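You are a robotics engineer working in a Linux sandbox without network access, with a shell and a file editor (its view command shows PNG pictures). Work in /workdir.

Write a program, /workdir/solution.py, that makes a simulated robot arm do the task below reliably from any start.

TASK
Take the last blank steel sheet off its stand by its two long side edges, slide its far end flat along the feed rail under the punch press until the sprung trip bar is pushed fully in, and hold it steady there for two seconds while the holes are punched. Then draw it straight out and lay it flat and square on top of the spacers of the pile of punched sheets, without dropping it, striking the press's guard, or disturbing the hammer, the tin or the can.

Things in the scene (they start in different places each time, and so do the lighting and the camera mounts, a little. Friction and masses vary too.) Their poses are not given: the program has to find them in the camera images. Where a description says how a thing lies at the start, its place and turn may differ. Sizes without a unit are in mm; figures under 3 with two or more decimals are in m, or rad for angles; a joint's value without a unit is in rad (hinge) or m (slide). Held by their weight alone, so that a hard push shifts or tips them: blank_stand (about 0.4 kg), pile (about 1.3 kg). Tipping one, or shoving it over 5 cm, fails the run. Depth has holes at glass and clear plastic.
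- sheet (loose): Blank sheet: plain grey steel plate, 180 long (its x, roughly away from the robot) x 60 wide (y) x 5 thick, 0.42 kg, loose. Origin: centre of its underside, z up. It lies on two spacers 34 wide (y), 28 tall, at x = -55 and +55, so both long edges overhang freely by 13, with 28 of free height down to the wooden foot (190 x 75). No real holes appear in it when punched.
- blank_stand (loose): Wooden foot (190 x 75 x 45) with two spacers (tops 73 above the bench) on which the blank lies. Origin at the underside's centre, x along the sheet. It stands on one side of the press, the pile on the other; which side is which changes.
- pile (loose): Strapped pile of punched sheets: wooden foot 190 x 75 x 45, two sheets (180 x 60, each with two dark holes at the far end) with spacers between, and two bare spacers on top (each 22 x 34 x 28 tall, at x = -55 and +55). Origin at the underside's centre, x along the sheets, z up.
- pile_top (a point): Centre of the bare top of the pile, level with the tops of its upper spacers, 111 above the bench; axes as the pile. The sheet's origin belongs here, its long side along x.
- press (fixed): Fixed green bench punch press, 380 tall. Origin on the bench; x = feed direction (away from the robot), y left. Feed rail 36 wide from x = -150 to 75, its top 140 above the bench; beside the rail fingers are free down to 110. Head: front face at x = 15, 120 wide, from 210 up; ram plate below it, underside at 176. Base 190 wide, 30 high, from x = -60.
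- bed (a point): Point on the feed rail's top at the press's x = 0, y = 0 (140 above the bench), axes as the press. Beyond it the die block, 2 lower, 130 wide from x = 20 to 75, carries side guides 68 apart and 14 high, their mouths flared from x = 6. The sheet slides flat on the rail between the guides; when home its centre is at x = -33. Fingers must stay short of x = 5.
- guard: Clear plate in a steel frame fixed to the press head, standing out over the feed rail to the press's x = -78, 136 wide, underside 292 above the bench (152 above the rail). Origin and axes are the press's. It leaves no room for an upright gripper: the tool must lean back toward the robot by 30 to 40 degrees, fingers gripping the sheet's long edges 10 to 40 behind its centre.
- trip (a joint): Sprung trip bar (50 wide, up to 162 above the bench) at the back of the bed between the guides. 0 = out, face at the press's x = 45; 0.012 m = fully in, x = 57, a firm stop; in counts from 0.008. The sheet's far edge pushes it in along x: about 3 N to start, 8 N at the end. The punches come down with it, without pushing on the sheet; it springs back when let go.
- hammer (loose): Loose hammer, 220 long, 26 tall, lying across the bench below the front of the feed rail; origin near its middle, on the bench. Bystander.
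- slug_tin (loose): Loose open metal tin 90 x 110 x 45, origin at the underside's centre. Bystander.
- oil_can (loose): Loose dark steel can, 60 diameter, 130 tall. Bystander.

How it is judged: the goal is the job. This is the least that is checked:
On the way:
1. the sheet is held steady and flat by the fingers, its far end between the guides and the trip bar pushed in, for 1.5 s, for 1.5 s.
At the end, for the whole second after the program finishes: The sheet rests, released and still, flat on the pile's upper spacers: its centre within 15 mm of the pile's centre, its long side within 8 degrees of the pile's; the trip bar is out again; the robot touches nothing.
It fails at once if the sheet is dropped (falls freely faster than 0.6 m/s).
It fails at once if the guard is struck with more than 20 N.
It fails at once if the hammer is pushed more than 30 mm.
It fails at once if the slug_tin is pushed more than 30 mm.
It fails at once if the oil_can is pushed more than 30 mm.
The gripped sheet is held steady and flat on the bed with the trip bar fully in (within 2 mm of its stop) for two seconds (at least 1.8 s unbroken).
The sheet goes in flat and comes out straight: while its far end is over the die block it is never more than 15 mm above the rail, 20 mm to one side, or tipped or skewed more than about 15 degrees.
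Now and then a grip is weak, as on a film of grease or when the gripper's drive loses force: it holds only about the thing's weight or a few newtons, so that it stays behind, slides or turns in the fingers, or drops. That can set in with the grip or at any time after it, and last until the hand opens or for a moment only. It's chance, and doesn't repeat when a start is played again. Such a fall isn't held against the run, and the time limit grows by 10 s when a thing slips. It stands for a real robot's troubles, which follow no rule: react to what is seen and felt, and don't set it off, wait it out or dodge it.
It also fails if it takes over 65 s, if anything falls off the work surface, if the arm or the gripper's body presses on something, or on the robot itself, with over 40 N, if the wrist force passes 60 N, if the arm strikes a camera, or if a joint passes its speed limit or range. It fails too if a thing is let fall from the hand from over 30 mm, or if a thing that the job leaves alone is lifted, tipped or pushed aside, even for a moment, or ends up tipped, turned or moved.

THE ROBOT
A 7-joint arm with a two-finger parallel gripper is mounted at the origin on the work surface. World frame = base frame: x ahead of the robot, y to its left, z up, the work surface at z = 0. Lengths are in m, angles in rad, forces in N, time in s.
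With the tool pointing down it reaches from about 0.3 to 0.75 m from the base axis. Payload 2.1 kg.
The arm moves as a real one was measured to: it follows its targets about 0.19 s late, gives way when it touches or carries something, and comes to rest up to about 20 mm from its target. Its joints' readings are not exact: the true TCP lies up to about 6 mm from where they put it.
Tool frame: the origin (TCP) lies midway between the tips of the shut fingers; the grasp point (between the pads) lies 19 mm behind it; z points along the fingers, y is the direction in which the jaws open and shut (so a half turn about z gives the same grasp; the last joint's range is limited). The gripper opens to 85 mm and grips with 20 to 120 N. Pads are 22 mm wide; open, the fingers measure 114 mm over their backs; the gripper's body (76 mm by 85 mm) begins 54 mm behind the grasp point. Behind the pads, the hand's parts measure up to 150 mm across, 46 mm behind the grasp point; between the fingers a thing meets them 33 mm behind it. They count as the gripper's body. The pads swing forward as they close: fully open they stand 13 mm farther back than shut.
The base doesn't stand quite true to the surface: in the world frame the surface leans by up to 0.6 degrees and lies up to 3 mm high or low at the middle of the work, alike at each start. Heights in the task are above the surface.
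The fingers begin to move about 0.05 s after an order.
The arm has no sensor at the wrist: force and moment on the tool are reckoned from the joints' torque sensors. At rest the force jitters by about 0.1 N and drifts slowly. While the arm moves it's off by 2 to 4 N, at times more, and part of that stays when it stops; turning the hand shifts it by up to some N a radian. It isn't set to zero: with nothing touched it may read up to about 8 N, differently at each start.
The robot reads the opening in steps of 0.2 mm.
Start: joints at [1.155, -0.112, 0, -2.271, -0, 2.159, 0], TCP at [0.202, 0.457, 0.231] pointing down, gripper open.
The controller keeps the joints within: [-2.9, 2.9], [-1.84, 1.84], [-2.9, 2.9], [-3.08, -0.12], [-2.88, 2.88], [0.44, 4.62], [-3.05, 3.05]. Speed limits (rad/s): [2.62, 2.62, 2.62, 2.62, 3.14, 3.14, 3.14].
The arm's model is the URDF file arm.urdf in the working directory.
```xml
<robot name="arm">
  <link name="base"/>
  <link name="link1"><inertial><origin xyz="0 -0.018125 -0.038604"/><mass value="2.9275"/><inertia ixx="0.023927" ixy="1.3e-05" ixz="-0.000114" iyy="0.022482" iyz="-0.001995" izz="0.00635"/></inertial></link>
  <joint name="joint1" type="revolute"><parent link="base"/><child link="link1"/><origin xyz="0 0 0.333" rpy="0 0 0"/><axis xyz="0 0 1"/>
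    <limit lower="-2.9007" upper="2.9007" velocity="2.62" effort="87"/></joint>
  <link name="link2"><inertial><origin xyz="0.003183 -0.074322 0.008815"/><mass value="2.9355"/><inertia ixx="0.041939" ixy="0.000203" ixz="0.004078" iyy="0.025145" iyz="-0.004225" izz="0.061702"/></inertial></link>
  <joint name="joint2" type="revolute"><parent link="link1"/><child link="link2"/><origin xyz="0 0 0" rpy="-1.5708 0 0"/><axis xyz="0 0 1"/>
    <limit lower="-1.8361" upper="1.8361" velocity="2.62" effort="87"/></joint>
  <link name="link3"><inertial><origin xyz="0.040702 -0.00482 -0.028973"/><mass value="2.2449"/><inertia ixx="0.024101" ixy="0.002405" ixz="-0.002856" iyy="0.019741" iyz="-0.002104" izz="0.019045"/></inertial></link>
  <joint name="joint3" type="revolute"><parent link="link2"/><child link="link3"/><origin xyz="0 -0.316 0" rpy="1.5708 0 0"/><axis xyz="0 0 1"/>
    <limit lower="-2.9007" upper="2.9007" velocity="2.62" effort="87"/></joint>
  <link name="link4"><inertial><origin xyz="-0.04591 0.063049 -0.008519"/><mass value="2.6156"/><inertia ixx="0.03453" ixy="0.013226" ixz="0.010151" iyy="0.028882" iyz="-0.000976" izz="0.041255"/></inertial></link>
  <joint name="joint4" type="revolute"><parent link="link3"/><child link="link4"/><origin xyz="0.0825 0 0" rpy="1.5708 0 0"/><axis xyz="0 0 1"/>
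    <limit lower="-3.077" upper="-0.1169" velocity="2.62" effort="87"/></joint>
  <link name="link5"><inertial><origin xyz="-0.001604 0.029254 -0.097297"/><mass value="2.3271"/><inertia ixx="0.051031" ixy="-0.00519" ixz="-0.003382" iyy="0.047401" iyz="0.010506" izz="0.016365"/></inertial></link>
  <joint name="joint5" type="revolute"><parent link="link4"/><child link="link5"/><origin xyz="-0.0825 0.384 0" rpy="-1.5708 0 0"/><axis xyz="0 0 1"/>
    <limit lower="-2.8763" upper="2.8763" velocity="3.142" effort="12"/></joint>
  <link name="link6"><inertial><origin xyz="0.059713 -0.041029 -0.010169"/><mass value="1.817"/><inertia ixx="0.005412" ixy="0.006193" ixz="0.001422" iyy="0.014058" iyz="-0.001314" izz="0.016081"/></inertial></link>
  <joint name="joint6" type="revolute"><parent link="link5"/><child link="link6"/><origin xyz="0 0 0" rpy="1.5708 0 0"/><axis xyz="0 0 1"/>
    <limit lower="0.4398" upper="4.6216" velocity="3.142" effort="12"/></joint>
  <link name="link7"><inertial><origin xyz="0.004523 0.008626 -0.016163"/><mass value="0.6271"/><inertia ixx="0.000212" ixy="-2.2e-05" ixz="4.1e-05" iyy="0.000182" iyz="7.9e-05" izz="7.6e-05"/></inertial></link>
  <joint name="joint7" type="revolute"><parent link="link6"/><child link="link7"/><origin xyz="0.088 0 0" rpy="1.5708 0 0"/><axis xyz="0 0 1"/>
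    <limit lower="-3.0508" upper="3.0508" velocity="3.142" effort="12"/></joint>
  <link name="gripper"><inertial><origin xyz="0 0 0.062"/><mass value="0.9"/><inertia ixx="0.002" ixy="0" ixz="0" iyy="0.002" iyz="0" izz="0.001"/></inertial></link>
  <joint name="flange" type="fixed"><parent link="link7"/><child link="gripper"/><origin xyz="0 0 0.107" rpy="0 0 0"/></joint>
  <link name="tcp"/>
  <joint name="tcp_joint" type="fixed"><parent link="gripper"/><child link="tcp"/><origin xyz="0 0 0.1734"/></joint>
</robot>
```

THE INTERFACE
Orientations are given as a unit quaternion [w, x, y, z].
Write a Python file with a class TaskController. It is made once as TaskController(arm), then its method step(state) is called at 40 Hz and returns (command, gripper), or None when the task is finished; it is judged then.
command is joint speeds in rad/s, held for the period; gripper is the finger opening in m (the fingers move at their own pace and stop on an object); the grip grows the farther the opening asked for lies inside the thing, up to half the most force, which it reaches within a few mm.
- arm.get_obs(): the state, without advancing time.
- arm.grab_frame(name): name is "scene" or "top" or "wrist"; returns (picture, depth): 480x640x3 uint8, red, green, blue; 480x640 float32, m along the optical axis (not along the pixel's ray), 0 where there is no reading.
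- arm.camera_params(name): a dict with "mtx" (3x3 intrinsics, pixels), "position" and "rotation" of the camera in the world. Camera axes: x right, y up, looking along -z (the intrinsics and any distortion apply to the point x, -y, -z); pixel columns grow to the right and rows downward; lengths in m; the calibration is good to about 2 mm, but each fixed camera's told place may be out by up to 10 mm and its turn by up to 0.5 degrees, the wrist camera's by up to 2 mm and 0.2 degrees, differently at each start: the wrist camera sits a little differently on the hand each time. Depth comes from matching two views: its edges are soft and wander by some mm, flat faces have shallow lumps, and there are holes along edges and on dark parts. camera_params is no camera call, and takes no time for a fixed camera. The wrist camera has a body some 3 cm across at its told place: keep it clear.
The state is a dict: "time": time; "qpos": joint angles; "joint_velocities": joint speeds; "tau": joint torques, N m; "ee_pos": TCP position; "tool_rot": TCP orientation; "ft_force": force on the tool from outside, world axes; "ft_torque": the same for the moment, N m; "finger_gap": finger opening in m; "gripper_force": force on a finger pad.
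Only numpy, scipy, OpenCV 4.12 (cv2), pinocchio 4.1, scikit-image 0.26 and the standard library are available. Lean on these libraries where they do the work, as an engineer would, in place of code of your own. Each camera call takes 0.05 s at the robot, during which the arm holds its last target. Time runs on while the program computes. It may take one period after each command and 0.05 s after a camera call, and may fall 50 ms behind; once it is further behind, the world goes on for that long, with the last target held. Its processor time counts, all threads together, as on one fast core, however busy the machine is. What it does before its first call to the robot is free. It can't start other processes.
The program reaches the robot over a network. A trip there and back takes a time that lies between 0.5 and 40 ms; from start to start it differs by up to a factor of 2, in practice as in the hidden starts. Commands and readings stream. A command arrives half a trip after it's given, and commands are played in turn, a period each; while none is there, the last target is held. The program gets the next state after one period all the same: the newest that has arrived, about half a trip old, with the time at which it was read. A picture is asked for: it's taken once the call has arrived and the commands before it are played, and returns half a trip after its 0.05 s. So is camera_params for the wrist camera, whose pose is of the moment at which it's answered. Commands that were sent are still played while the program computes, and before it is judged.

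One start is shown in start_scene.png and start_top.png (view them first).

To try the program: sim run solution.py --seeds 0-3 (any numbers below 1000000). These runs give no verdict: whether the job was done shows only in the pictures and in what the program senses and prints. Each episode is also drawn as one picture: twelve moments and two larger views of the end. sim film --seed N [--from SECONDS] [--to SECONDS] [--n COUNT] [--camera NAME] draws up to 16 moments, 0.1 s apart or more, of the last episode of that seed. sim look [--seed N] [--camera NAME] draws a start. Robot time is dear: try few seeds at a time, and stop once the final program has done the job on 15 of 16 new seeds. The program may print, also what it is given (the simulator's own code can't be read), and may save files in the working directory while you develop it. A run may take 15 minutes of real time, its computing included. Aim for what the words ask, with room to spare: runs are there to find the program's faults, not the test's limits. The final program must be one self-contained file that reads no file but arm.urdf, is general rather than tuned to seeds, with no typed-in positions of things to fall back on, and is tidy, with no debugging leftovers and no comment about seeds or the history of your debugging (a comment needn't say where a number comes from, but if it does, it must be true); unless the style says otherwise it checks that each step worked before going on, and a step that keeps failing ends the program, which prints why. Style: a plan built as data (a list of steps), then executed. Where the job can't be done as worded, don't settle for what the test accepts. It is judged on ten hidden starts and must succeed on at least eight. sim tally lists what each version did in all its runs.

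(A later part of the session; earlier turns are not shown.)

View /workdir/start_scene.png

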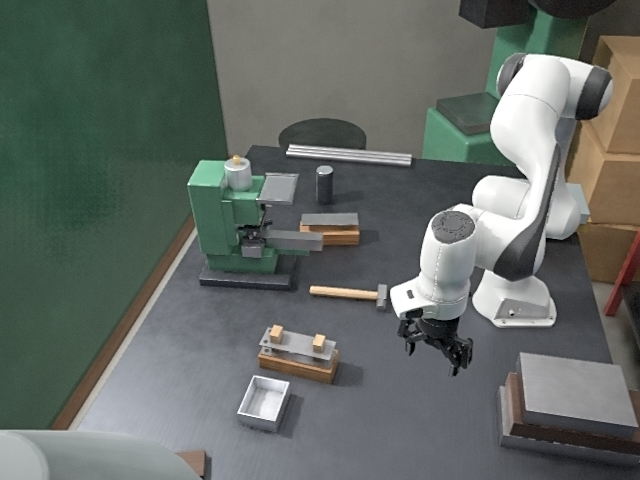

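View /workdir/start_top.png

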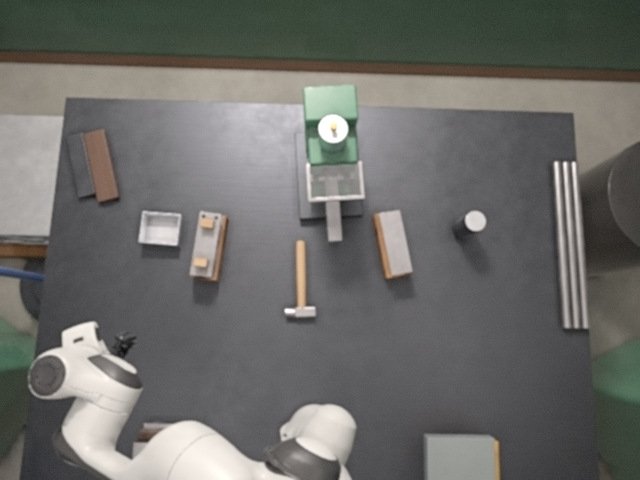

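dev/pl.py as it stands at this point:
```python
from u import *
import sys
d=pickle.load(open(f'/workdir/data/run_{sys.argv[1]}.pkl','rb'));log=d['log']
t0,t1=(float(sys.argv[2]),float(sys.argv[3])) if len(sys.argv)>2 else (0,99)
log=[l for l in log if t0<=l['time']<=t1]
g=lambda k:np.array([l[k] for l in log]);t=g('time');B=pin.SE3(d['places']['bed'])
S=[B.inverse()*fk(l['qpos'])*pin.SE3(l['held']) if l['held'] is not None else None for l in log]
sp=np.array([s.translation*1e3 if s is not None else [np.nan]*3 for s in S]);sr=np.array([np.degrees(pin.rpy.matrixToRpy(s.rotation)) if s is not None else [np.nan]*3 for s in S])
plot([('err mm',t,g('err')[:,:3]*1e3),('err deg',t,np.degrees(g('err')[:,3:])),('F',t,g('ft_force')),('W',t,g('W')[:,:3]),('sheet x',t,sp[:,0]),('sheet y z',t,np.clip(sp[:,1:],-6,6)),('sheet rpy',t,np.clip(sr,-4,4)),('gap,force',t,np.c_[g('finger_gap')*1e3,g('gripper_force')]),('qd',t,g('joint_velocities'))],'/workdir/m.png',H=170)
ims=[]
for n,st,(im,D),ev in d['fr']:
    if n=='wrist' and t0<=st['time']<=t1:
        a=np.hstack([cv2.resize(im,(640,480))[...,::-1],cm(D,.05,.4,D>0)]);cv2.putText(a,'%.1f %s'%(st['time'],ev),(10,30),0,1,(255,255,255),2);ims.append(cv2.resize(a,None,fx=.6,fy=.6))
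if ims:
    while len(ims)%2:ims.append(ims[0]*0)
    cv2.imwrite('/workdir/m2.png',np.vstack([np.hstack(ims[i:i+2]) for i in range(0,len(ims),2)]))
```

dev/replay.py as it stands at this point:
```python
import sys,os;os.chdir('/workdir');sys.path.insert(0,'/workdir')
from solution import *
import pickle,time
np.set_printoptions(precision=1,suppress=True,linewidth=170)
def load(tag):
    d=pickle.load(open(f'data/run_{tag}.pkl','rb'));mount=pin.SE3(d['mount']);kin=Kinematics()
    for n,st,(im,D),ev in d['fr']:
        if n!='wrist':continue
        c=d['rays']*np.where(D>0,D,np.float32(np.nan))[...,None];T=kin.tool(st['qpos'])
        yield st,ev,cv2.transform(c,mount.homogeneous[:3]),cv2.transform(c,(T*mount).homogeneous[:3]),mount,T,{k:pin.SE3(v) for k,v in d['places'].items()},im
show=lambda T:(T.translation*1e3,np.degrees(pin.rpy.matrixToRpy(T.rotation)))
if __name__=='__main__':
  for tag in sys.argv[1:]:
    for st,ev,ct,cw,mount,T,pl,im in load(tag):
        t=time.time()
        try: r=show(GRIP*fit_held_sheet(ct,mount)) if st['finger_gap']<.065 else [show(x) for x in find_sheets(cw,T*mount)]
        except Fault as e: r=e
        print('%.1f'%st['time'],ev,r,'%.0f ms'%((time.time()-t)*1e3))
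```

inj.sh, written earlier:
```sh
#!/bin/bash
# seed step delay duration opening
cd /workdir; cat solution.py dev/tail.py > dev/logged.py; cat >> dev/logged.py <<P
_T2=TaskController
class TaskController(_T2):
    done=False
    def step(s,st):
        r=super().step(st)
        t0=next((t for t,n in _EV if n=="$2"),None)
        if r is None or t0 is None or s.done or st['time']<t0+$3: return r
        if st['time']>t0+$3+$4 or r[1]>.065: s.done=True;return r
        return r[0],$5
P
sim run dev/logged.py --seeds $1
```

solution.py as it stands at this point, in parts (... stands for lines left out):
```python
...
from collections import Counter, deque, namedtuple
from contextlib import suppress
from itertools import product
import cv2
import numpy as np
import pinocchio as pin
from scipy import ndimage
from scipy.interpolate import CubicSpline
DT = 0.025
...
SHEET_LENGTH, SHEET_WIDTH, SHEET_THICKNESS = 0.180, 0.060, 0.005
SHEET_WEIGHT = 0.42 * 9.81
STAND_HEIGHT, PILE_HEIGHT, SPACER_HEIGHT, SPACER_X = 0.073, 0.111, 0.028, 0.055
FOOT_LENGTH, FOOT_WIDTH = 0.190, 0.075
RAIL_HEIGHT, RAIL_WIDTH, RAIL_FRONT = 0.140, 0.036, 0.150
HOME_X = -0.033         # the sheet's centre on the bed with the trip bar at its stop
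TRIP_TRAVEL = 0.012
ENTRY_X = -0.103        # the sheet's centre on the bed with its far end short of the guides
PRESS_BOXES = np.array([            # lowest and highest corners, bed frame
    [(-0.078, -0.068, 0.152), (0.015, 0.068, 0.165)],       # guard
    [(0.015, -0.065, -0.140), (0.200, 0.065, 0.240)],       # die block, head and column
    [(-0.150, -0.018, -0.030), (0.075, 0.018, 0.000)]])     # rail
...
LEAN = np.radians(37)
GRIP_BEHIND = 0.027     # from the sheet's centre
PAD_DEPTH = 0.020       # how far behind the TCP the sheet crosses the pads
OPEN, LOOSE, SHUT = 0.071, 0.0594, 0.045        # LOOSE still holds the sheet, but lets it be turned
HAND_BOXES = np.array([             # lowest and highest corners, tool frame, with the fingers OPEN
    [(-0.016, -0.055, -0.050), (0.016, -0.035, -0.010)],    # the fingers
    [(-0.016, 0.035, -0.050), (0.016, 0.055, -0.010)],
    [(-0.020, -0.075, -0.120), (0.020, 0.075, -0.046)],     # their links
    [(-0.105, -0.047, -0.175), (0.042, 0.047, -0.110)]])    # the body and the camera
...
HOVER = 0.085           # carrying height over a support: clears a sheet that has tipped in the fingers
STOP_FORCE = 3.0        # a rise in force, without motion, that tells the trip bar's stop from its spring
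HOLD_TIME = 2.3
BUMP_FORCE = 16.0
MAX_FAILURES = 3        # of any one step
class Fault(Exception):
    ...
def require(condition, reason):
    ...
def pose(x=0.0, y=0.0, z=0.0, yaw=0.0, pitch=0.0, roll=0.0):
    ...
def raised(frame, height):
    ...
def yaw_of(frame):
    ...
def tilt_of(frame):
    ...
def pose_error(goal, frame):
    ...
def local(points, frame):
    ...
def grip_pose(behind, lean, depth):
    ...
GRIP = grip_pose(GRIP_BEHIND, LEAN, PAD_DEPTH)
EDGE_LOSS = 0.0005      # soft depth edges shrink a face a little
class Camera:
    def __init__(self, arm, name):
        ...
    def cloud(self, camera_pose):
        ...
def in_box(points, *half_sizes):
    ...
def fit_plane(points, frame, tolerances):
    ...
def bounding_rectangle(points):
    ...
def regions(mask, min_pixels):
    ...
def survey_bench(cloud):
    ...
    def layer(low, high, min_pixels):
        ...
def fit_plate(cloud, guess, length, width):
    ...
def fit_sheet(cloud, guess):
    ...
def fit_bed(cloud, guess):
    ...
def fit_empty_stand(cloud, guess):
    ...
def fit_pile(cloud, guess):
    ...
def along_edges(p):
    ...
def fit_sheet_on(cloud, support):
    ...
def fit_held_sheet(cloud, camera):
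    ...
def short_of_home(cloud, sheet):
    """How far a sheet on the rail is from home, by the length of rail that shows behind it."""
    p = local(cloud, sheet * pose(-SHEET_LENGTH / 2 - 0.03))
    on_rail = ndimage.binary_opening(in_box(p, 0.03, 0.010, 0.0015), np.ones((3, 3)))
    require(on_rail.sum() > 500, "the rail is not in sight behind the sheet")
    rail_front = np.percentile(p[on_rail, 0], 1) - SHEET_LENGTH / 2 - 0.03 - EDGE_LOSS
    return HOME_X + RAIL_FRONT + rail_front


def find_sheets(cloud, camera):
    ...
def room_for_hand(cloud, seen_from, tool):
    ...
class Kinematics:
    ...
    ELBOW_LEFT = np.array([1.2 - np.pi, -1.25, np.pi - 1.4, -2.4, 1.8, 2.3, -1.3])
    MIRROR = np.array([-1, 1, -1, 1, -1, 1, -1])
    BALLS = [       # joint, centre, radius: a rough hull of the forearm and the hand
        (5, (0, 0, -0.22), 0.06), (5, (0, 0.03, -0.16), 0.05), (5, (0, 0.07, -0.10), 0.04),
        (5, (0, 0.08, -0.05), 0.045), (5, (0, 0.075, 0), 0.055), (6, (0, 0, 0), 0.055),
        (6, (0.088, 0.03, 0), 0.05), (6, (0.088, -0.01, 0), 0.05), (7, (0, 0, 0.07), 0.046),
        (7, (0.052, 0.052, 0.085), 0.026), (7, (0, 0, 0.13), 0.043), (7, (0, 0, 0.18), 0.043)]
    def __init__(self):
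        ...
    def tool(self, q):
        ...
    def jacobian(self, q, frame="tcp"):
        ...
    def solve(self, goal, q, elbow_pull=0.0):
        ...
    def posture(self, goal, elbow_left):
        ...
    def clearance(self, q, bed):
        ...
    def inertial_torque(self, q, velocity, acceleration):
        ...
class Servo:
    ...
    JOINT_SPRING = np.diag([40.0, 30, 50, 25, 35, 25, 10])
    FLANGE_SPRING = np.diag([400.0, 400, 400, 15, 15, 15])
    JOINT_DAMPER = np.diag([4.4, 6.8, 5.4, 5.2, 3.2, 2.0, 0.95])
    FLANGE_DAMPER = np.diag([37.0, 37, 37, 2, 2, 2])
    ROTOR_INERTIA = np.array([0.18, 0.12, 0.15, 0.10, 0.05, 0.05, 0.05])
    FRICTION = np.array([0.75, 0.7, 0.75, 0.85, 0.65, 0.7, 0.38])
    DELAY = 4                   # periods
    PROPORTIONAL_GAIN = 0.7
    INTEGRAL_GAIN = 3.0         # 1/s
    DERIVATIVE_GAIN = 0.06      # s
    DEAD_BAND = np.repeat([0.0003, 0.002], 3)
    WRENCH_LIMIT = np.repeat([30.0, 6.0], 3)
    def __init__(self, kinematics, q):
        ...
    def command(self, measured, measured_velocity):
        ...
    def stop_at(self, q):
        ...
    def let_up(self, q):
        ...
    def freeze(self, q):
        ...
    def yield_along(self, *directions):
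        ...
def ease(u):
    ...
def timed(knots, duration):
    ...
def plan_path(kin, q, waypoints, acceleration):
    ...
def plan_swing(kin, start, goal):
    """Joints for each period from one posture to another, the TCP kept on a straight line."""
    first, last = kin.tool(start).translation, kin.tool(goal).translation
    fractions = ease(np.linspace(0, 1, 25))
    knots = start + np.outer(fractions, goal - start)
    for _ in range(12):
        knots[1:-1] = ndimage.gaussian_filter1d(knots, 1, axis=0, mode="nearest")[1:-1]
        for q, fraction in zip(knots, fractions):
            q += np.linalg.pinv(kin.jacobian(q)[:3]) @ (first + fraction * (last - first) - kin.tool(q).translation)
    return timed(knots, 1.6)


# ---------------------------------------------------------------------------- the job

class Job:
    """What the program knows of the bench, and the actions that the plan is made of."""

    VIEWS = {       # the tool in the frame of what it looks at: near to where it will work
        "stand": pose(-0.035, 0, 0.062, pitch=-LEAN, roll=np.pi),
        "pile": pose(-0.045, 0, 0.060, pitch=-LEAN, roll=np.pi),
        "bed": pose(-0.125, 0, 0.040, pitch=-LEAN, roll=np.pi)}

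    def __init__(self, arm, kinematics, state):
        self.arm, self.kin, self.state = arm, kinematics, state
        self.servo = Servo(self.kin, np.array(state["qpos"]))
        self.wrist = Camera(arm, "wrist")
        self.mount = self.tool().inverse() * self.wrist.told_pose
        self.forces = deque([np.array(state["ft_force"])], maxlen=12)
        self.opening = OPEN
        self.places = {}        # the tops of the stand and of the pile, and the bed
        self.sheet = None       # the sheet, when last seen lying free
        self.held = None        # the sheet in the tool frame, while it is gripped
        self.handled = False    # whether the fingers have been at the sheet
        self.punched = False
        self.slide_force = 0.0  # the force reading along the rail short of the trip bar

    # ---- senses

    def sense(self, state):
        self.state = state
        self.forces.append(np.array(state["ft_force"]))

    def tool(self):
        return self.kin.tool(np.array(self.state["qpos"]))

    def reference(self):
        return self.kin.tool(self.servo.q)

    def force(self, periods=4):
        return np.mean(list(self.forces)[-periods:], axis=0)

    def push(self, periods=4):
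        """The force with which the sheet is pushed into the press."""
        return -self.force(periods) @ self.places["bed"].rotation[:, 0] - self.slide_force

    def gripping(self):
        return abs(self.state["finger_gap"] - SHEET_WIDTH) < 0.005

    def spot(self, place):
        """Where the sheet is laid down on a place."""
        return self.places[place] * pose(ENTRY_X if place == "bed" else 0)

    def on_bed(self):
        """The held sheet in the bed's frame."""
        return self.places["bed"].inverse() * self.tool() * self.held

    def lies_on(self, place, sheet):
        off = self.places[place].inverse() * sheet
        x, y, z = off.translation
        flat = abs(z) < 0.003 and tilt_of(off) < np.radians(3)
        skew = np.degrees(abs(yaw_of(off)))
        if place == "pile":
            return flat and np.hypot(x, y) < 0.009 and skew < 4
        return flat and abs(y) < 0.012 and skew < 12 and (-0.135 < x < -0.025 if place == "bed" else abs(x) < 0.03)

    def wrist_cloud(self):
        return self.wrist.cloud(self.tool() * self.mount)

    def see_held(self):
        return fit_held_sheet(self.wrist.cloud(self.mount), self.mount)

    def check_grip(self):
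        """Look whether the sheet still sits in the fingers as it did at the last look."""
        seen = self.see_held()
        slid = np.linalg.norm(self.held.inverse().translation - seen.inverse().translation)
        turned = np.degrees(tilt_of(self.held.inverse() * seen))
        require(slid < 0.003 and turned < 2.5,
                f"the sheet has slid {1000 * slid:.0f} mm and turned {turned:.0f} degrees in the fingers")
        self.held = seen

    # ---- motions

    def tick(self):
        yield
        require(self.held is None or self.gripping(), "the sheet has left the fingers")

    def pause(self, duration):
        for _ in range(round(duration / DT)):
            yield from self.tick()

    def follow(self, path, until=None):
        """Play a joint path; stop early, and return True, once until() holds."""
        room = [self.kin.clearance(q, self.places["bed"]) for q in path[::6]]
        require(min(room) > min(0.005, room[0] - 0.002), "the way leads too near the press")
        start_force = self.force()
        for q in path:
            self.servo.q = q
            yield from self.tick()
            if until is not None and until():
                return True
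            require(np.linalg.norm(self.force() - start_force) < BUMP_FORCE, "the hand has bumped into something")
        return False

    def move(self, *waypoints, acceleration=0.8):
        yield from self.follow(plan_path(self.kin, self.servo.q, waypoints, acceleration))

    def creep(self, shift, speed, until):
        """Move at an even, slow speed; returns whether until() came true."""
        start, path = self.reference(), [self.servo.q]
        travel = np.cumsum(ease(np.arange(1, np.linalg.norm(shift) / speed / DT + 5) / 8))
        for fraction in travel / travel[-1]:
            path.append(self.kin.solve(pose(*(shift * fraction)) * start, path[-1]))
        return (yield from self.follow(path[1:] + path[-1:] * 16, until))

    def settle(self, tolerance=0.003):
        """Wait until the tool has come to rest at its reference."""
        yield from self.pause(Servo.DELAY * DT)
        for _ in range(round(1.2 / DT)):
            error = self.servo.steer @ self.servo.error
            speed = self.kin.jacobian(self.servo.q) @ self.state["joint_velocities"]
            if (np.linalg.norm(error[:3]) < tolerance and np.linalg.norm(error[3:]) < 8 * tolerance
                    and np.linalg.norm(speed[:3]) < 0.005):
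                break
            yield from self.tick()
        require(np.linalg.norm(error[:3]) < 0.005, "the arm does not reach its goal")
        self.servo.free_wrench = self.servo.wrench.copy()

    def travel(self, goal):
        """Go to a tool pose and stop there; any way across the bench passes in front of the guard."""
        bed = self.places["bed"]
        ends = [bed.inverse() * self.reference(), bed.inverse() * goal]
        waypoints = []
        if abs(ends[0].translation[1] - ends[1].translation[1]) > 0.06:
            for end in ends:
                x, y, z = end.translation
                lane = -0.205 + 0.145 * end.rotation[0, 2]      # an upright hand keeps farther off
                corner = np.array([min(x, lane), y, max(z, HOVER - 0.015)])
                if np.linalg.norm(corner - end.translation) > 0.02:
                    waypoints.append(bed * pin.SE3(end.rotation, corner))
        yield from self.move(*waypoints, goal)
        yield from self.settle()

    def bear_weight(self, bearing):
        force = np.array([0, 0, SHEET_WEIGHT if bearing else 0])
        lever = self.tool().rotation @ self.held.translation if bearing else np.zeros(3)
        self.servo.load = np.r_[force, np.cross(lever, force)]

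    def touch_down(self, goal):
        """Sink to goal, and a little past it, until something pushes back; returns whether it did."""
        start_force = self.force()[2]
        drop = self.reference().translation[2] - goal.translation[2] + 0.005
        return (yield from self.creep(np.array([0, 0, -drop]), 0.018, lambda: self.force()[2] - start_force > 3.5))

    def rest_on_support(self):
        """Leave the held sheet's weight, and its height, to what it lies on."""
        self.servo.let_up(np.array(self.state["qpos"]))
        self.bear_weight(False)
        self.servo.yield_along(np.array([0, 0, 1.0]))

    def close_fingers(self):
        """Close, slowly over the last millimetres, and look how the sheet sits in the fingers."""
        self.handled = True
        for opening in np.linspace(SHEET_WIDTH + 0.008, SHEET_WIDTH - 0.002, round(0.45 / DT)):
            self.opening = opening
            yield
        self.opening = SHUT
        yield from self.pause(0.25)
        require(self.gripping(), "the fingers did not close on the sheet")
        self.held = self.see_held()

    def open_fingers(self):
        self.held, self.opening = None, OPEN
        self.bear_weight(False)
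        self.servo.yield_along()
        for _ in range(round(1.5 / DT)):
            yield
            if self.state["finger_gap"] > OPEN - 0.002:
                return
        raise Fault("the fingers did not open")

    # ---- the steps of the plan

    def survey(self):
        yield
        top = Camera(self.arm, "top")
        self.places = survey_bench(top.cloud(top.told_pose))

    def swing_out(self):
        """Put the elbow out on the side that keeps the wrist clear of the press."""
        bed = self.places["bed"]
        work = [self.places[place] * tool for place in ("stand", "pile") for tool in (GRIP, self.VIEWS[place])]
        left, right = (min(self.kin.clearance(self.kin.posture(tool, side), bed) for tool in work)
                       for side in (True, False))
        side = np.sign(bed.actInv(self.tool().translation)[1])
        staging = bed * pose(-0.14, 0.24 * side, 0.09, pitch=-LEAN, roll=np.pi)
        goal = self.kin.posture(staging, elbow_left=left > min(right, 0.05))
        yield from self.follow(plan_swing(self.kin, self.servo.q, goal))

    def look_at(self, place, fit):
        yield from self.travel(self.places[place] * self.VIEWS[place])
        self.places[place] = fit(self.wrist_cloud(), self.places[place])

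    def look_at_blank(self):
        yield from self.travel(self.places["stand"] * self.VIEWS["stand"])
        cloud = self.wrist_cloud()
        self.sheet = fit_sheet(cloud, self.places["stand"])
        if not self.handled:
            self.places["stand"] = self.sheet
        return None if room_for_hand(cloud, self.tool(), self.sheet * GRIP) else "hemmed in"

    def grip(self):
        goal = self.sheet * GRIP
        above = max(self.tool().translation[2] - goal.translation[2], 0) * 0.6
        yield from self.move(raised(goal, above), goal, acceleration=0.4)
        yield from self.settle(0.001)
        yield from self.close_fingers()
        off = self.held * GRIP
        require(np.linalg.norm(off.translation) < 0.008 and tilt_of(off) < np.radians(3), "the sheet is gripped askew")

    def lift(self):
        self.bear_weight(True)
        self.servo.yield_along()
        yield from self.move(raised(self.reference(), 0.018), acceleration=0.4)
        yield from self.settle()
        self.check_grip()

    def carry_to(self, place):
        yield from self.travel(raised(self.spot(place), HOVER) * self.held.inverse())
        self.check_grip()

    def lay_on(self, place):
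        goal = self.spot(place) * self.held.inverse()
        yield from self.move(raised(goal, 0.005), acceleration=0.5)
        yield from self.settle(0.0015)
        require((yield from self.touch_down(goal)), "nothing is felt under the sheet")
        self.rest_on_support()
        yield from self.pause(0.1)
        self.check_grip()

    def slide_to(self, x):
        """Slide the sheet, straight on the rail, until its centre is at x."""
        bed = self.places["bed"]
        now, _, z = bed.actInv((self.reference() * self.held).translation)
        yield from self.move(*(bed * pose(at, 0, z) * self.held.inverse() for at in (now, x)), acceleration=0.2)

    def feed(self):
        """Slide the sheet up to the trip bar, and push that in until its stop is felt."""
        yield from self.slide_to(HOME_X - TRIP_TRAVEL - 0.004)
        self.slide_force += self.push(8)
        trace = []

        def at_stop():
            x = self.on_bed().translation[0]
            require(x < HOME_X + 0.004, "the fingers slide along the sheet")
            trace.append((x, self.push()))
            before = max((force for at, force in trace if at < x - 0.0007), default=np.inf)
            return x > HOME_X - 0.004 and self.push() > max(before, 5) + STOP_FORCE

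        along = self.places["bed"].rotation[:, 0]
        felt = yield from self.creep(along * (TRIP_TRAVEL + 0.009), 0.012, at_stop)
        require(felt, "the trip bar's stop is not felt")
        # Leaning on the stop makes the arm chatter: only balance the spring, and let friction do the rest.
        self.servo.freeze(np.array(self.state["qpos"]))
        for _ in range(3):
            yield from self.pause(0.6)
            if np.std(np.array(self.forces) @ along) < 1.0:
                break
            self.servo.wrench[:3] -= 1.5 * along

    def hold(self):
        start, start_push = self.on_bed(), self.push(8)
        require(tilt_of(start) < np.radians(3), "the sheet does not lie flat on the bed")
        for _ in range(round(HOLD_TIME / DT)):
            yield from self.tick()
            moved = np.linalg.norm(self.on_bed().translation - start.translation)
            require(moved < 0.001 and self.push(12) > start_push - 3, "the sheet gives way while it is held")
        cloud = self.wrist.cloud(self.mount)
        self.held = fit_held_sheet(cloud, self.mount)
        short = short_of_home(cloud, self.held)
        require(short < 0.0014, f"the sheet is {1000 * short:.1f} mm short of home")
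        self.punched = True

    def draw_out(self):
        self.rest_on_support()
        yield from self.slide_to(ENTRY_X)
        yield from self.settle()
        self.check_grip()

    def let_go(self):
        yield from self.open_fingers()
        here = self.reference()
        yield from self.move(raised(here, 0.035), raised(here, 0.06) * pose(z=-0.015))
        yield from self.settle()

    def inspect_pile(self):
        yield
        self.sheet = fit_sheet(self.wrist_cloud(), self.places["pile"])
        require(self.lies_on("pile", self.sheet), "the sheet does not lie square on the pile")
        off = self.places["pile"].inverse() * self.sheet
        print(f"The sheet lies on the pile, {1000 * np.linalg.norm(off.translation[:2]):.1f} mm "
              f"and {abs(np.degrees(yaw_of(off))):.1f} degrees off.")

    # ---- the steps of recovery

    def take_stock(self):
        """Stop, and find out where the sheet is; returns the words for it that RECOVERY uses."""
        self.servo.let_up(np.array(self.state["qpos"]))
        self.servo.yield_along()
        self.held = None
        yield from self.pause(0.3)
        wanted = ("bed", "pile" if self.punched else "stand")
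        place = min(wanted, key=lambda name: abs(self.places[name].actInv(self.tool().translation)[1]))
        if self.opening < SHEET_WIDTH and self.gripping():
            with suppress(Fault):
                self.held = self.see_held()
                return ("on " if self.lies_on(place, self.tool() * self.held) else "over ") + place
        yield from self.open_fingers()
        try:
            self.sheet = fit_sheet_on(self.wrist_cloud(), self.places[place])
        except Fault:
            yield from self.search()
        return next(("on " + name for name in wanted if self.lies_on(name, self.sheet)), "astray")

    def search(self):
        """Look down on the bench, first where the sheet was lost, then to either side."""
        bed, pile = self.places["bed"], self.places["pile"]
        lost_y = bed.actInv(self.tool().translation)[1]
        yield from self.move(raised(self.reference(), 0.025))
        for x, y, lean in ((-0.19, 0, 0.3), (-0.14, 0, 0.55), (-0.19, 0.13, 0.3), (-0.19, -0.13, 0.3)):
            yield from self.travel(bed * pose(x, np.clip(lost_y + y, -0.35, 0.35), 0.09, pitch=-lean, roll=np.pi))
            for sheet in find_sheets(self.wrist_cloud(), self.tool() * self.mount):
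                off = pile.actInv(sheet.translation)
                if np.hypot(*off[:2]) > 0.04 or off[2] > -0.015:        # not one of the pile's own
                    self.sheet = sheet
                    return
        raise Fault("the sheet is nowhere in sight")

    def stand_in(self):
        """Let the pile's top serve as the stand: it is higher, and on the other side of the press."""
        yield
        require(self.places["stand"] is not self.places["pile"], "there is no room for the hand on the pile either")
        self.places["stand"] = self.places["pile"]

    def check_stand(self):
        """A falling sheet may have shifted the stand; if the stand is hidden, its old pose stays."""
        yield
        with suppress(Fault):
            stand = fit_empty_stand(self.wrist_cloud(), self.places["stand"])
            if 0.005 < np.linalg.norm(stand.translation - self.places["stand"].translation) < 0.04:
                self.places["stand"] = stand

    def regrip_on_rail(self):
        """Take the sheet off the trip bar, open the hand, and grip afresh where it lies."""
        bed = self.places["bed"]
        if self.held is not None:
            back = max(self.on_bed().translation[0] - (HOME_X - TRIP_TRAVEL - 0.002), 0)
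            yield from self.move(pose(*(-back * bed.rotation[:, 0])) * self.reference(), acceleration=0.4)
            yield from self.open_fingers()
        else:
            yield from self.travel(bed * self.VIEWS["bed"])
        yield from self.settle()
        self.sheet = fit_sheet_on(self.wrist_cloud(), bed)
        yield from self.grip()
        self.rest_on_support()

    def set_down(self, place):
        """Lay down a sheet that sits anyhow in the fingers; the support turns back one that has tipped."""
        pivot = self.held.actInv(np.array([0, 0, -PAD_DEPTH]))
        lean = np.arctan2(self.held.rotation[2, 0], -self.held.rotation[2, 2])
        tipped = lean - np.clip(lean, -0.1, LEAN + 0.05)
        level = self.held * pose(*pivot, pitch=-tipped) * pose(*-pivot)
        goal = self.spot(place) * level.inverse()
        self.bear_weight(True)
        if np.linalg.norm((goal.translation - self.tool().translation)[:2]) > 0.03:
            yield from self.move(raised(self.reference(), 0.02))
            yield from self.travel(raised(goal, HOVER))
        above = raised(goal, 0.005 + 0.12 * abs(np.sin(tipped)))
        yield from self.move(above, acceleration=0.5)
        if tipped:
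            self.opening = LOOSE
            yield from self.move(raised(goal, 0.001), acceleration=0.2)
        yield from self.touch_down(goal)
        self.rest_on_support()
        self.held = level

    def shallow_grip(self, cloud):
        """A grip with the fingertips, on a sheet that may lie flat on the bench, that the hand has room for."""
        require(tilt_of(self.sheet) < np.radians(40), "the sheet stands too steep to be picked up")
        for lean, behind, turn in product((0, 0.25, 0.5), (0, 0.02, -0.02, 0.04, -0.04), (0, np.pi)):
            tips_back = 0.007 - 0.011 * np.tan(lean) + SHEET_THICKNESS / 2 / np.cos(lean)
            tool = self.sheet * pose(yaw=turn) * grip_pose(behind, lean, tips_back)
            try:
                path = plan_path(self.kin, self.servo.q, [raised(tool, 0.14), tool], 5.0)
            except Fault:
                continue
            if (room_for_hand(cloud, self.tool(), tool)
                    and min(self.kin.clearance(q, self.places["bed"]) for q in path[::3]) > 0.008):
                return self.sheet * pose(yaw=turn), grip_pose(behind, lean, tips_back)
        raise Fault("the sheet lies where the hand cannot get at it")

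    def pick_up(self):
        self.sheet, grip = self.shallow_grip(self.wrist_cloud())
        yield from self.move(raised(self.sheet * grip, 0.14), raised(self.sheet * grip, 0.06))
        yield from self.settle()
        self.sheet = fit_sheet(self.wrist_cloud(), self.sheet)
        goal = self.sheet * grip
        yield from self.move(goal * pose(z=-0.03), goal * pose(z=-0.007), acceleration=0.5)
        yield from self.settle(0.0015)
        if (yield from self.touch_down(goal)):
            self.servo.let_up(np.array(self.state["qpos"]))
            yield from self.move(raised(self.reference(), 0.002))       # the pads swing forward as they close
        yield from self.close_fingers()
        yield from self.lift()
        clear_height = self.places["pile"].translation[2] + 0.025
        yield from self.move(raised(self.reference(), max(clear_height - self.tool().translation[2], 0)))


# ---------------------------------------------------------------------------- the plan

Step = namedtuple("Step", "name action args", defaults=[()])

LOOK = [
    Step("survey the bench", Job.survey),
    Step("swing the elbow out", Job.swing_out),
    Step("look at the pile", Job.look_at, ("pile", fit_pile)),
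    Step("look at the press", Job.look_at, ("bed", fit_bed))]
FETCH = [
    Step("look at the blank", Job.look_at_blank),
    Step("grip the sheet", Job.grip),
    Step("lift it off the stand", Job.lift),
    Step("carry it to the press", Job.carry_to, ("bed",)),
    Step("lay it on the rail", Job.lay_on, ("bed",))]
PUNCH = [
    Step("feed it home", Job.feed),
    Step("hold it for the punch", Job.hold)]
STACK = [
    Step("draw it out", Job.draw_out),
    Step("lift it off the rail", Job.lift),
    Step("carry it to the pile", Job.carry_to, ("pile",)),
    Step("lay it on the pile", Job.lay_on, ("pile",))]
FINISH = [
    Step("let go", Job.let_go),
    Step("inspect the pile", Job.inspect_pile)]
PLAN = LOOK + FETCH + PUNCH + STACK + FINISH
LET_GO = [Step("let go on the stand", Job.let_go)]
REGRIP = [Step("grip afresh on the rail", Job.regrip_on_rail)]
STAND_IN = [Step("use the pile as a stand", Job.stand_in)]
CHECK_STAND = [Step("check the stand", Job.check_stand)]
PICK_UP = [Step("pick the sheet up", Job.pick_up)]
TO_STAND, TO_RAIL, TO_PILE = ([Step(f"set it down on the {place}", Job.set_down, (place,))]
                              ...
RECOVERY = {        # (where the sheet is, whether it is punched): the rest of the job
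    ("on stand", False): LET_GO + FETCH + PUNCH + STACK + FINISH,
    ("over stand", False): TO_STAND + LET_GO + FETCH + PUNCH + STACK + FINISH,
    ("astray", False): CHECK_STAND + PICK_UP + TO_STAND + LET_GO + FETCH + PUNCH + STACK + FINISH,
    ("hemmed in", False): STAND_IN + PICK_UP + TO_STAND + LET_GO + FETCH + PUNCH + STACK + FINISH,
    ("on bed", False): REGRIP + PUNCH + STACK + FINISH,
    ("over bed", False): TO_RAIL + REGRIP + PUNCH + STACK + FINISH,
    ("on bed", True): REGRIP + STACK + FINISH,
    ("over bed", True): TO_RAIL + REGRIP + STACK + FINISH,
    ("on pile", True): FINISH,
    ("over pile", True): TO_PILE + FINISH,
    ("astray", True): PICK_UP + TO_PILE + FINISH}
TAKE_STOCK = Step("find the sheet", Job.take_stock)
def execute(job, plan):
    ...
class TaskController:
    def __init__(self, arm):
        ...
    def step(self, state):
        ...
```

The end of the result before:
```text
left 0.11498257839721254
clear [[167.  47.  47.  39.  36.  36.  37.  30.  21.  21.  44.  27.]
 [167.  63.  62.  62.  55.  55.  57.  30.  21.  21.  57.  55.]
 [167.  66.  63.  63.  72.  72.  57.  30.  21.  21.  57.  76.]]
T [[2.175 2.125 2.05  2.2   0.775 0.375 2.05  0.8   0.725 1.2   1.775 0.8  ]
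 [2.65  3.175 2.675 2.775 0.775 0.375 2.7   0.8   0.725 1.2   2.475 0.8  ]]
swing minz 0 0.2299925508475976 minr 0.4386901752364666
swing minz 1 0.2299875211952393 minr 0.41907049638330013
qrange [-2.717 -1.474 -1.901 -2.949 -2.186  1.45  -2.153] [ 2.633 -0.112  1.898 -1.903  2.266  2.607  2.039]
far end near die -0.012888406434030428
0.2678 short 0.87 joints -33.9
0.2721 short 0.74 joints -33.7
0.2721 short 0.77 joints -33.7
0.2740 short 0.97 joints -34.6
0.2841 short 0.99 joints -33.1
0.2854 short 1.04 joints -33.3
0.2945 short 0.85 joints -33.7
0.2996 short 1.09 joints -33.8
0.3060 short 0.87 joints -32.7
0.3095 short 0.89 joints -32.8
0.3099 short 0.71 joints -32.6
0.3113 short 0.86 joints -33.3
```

```bash
cd /workdir; sed -i 's/np.percentile(p\[on_rail, 0\], 1)/np.percentile(p[on_rail, 0], 0.2)/; s/short < 0.0014/short < 0.0015/' solution.py
dev/inj.sh 24 "draw it out" 0 1.4 0.0603; dev/inj.sh 26 "carry it to the pile" 0.4 99 0.05984; dev/inj.sh 28 "carry it to the pile" 0.65 0.4 0.0605; dev/inj.sh 29 "carry it to the press" 0.8 0.6 0.05978
```

```text
seed 24: ran (38.31 s)
  peaks (forces smoothed over 0.04 s; joint_speed as a share of its limit): {'wrist_N': 22.85, 'joint_speed': 0.54}
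  printed:
    tag 0.2943
    10.2 s, lift it off the stand: the sheet has left the fingers
    10.7 s, the sheet is on stand
    26.6 s, draw it out: the sheet has slid 34 mm and turned 0 degrees in the fingers
    27.0 s, the sheet is on bed
    The sheet lies on the pile, 2.5 mm and 0.1 degrees off.
    0.0 survey the bench | 0.0 swing the elbow out | 1.9 look at the pile | 3.1 look at the press | 5.5 look at the blank | 7.5 grip the sheet | 9.6 lift it off the stand | 10.2 find the sheet | 10.7 let go on the stand | 11.8 look at the blank | 12.4 grip the sheet | 14.5 lift it off the stand | 15.2 carry it to the press | 17.1 lay it on the rail | 19.1 feed it home | 22.6 hold it for the punch | 24.9 draw it out | 26.6 find the sheet | 27.0 grip afresh on the rail | 29.2 draw it out | 30.6 lift it off the rail | 31.3 carry it to the pile | 33.7 lay it on the pile | 35.7 let go | 36.9 inspect the pile
seed 24 drawn, picture: /workdir/pics/film_48_24.png
1 run
seed 26: ran (39.28 s, 0.07 s of it while the program computed)
  peaks (forces smoothed over 0.04 s; joint_speed as a share of its limit): {'wrist_N': 13.74, 'joint_speed': 0.55}
  printed:
    tag 0.3071
    25.4 s, carry it to the pile: the sheet has slid 21 mm and turned 39 degrees in the fingers
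    25.8 s, the sheet is over pile
    29.2 s, inspect the pile: the sheet does not lie square on the pile
    29.6 s, the sheet is astray
    The sheet lies on the pile, 1.5 mm and 0.4 degrees off.
    0.0 survey the bench | 0.0 swing the elbow out | 2.0 look at the pile | 3.2 look at the press | 5.5 look at the blank | 7.7 grip the sheet | 9.8 lift it off the stand | 10.5 carry it to the press | 12.6 lay it on the rail | 14.5 feed it home | 18.3 hold it for the punch | 20.6 draw it out | 22.3 lift it off the rail | 23.0 carry it to the pile | 25.4 find the sheet | 25.8 set it down on the pile | 28.1 let go | 29.2 inspect the pile | 29.2 find the sheet | 29.6 pick the sheet up | 35.5 set it down on the pile | 36.7 let go | 37.8 inspect the pile
seed 26 drawn, picture: /workdir/pics/film_49_26.png
1 run
seed 28: ran (32.12 s, 0.58 s of it while the program computed)
  peaks (forces smoothed over 0.04 s; joint_speed as a share of its limit): {'wrist_N': 28.61, 'joint_speed': 0.54}
  printed:
    tag 0.3038
    24.9 s, carry it to the pile: the sheet has left the fingers
    26.9 s, the sheet is astray
    26.9 s, pick the sheet up: the sheet lies where the hand cannot get at it
    28.7 s, the sheet is astray
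    28.7 s, pick the sheet up: the sheet lies where the hand cannot get at it
    30.5 s, the sheet is astray
    30.5 s, pick the sheet up: the sheet lies where the hand cannot get at it
    Giving up: 'pick the sheet up' has failed 3 times.
    0.1 survey the bench | 0.1 swing the elbow out | 2.9 look at the pile | 3.8 look at the press | 5.9 look at the blank | 8.2 grip the sheet | 10.3 lift it off the stand | 11.1 carry it to the press | 13.2 lay it on the rail | 15.2 feed it home | 19.0 hold it for the punch | 21.3 draw it out | 23.0 lift it off the rail | 23.7 carry it to the pile | 24.9 find the sheet | 26.9 pick the sheet up | 26.9 find the sheet | 28.7 pick the sheet up | 28.7 find the sheet | 30.5 pick the sheet up
seed 28 drawn, picture: /workdir/pics/film_50_28.png
1 run
seed 29: ran (31.89 s, 0.07 s of it while the program computed)
  peaks (forces smoothed over 0.04 s; joint_speed as a share of its limit): {'wrist_N': 14.25, 'joint_speed': 0.55}
  printed:
    tag 0.3119
    The sheet lies on the pile, 2.7 mm and 0.2 degrees off.
    0.0 survey the bench | 0.0 swing the elbow out | 2.1 look at the pile | 4.8 look at the press | 7.1 look at the blank | 9.4 grip the sheet | 11.5 lift it off the stand | 12.3 carry it to the press | 14.4 lay it on the rail | 16.3 feed it home | 20.1 hold it for the punch | 22.4 draw it out | 24.2 lift it off the rail | 24.9 carry it to the pile | 27.4 lay it on the pile | 29.3 let go | 30.4 inspect the pile
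seed 29 drawn, picture: /workdir/pics/film_51_29.png
1 run
```

```bash
cd /workdir/dev; python3 pl.py 0.3038 24 28 2>/dev/null; cp ../m2.png ../m1.png; python3 pl.py 0.3071 25 38 2>/dev/null; cd ..; OMP_NUM_THREADS=1 python3 dev/replay.py 0.3071 | tail -9
```

View /workdir/m1.png

View /workdir/pics/film_50_28.png

```text
25.4 carry it to the pile (array([-13.1,   0. , -23.2]), array([ 0. , 39.5,  0. ])) 29 ms
25.8 find the sheet (array([ -6.5,   0. , -28.7]), array([ 0. , 39.5,  0. ])) 22 ms
29.2 inspect the pile [(array([588.8, 252.9, 112.5]), array([-1.5, -0.1, -6.4]))] 92 ms
29.6 find the sheet [(array([588.9, 252.7, 112.5]), array([-1.6, -0.1, -6.5]))] 106 ms
29.6 pick the sheet up [(array([589. , 252.6, 112.5]), array([-1.5, -0.2, -6.6]))] 120 ms
31.3 pick the sheet up [(array([592. , 250.1, 112.1]), array([-1. , -0.2, -6.3]))] 100 ms
34.3 pick the sheet up (array([-22.7,   1.6,  -5.1]), array([ -0.4, -37. ,   0.4])) 91 ms
35.0 pick the sheet up (array([-22.7,   1.7,  -5.1]), array([ -0.4, -37.2,   0.5])) 67 ms
37.8 inspect the pile [(array([599.7, 250.3, 112.1]), array([-1.1, -0.2, -6.9]))] 107 ms
```

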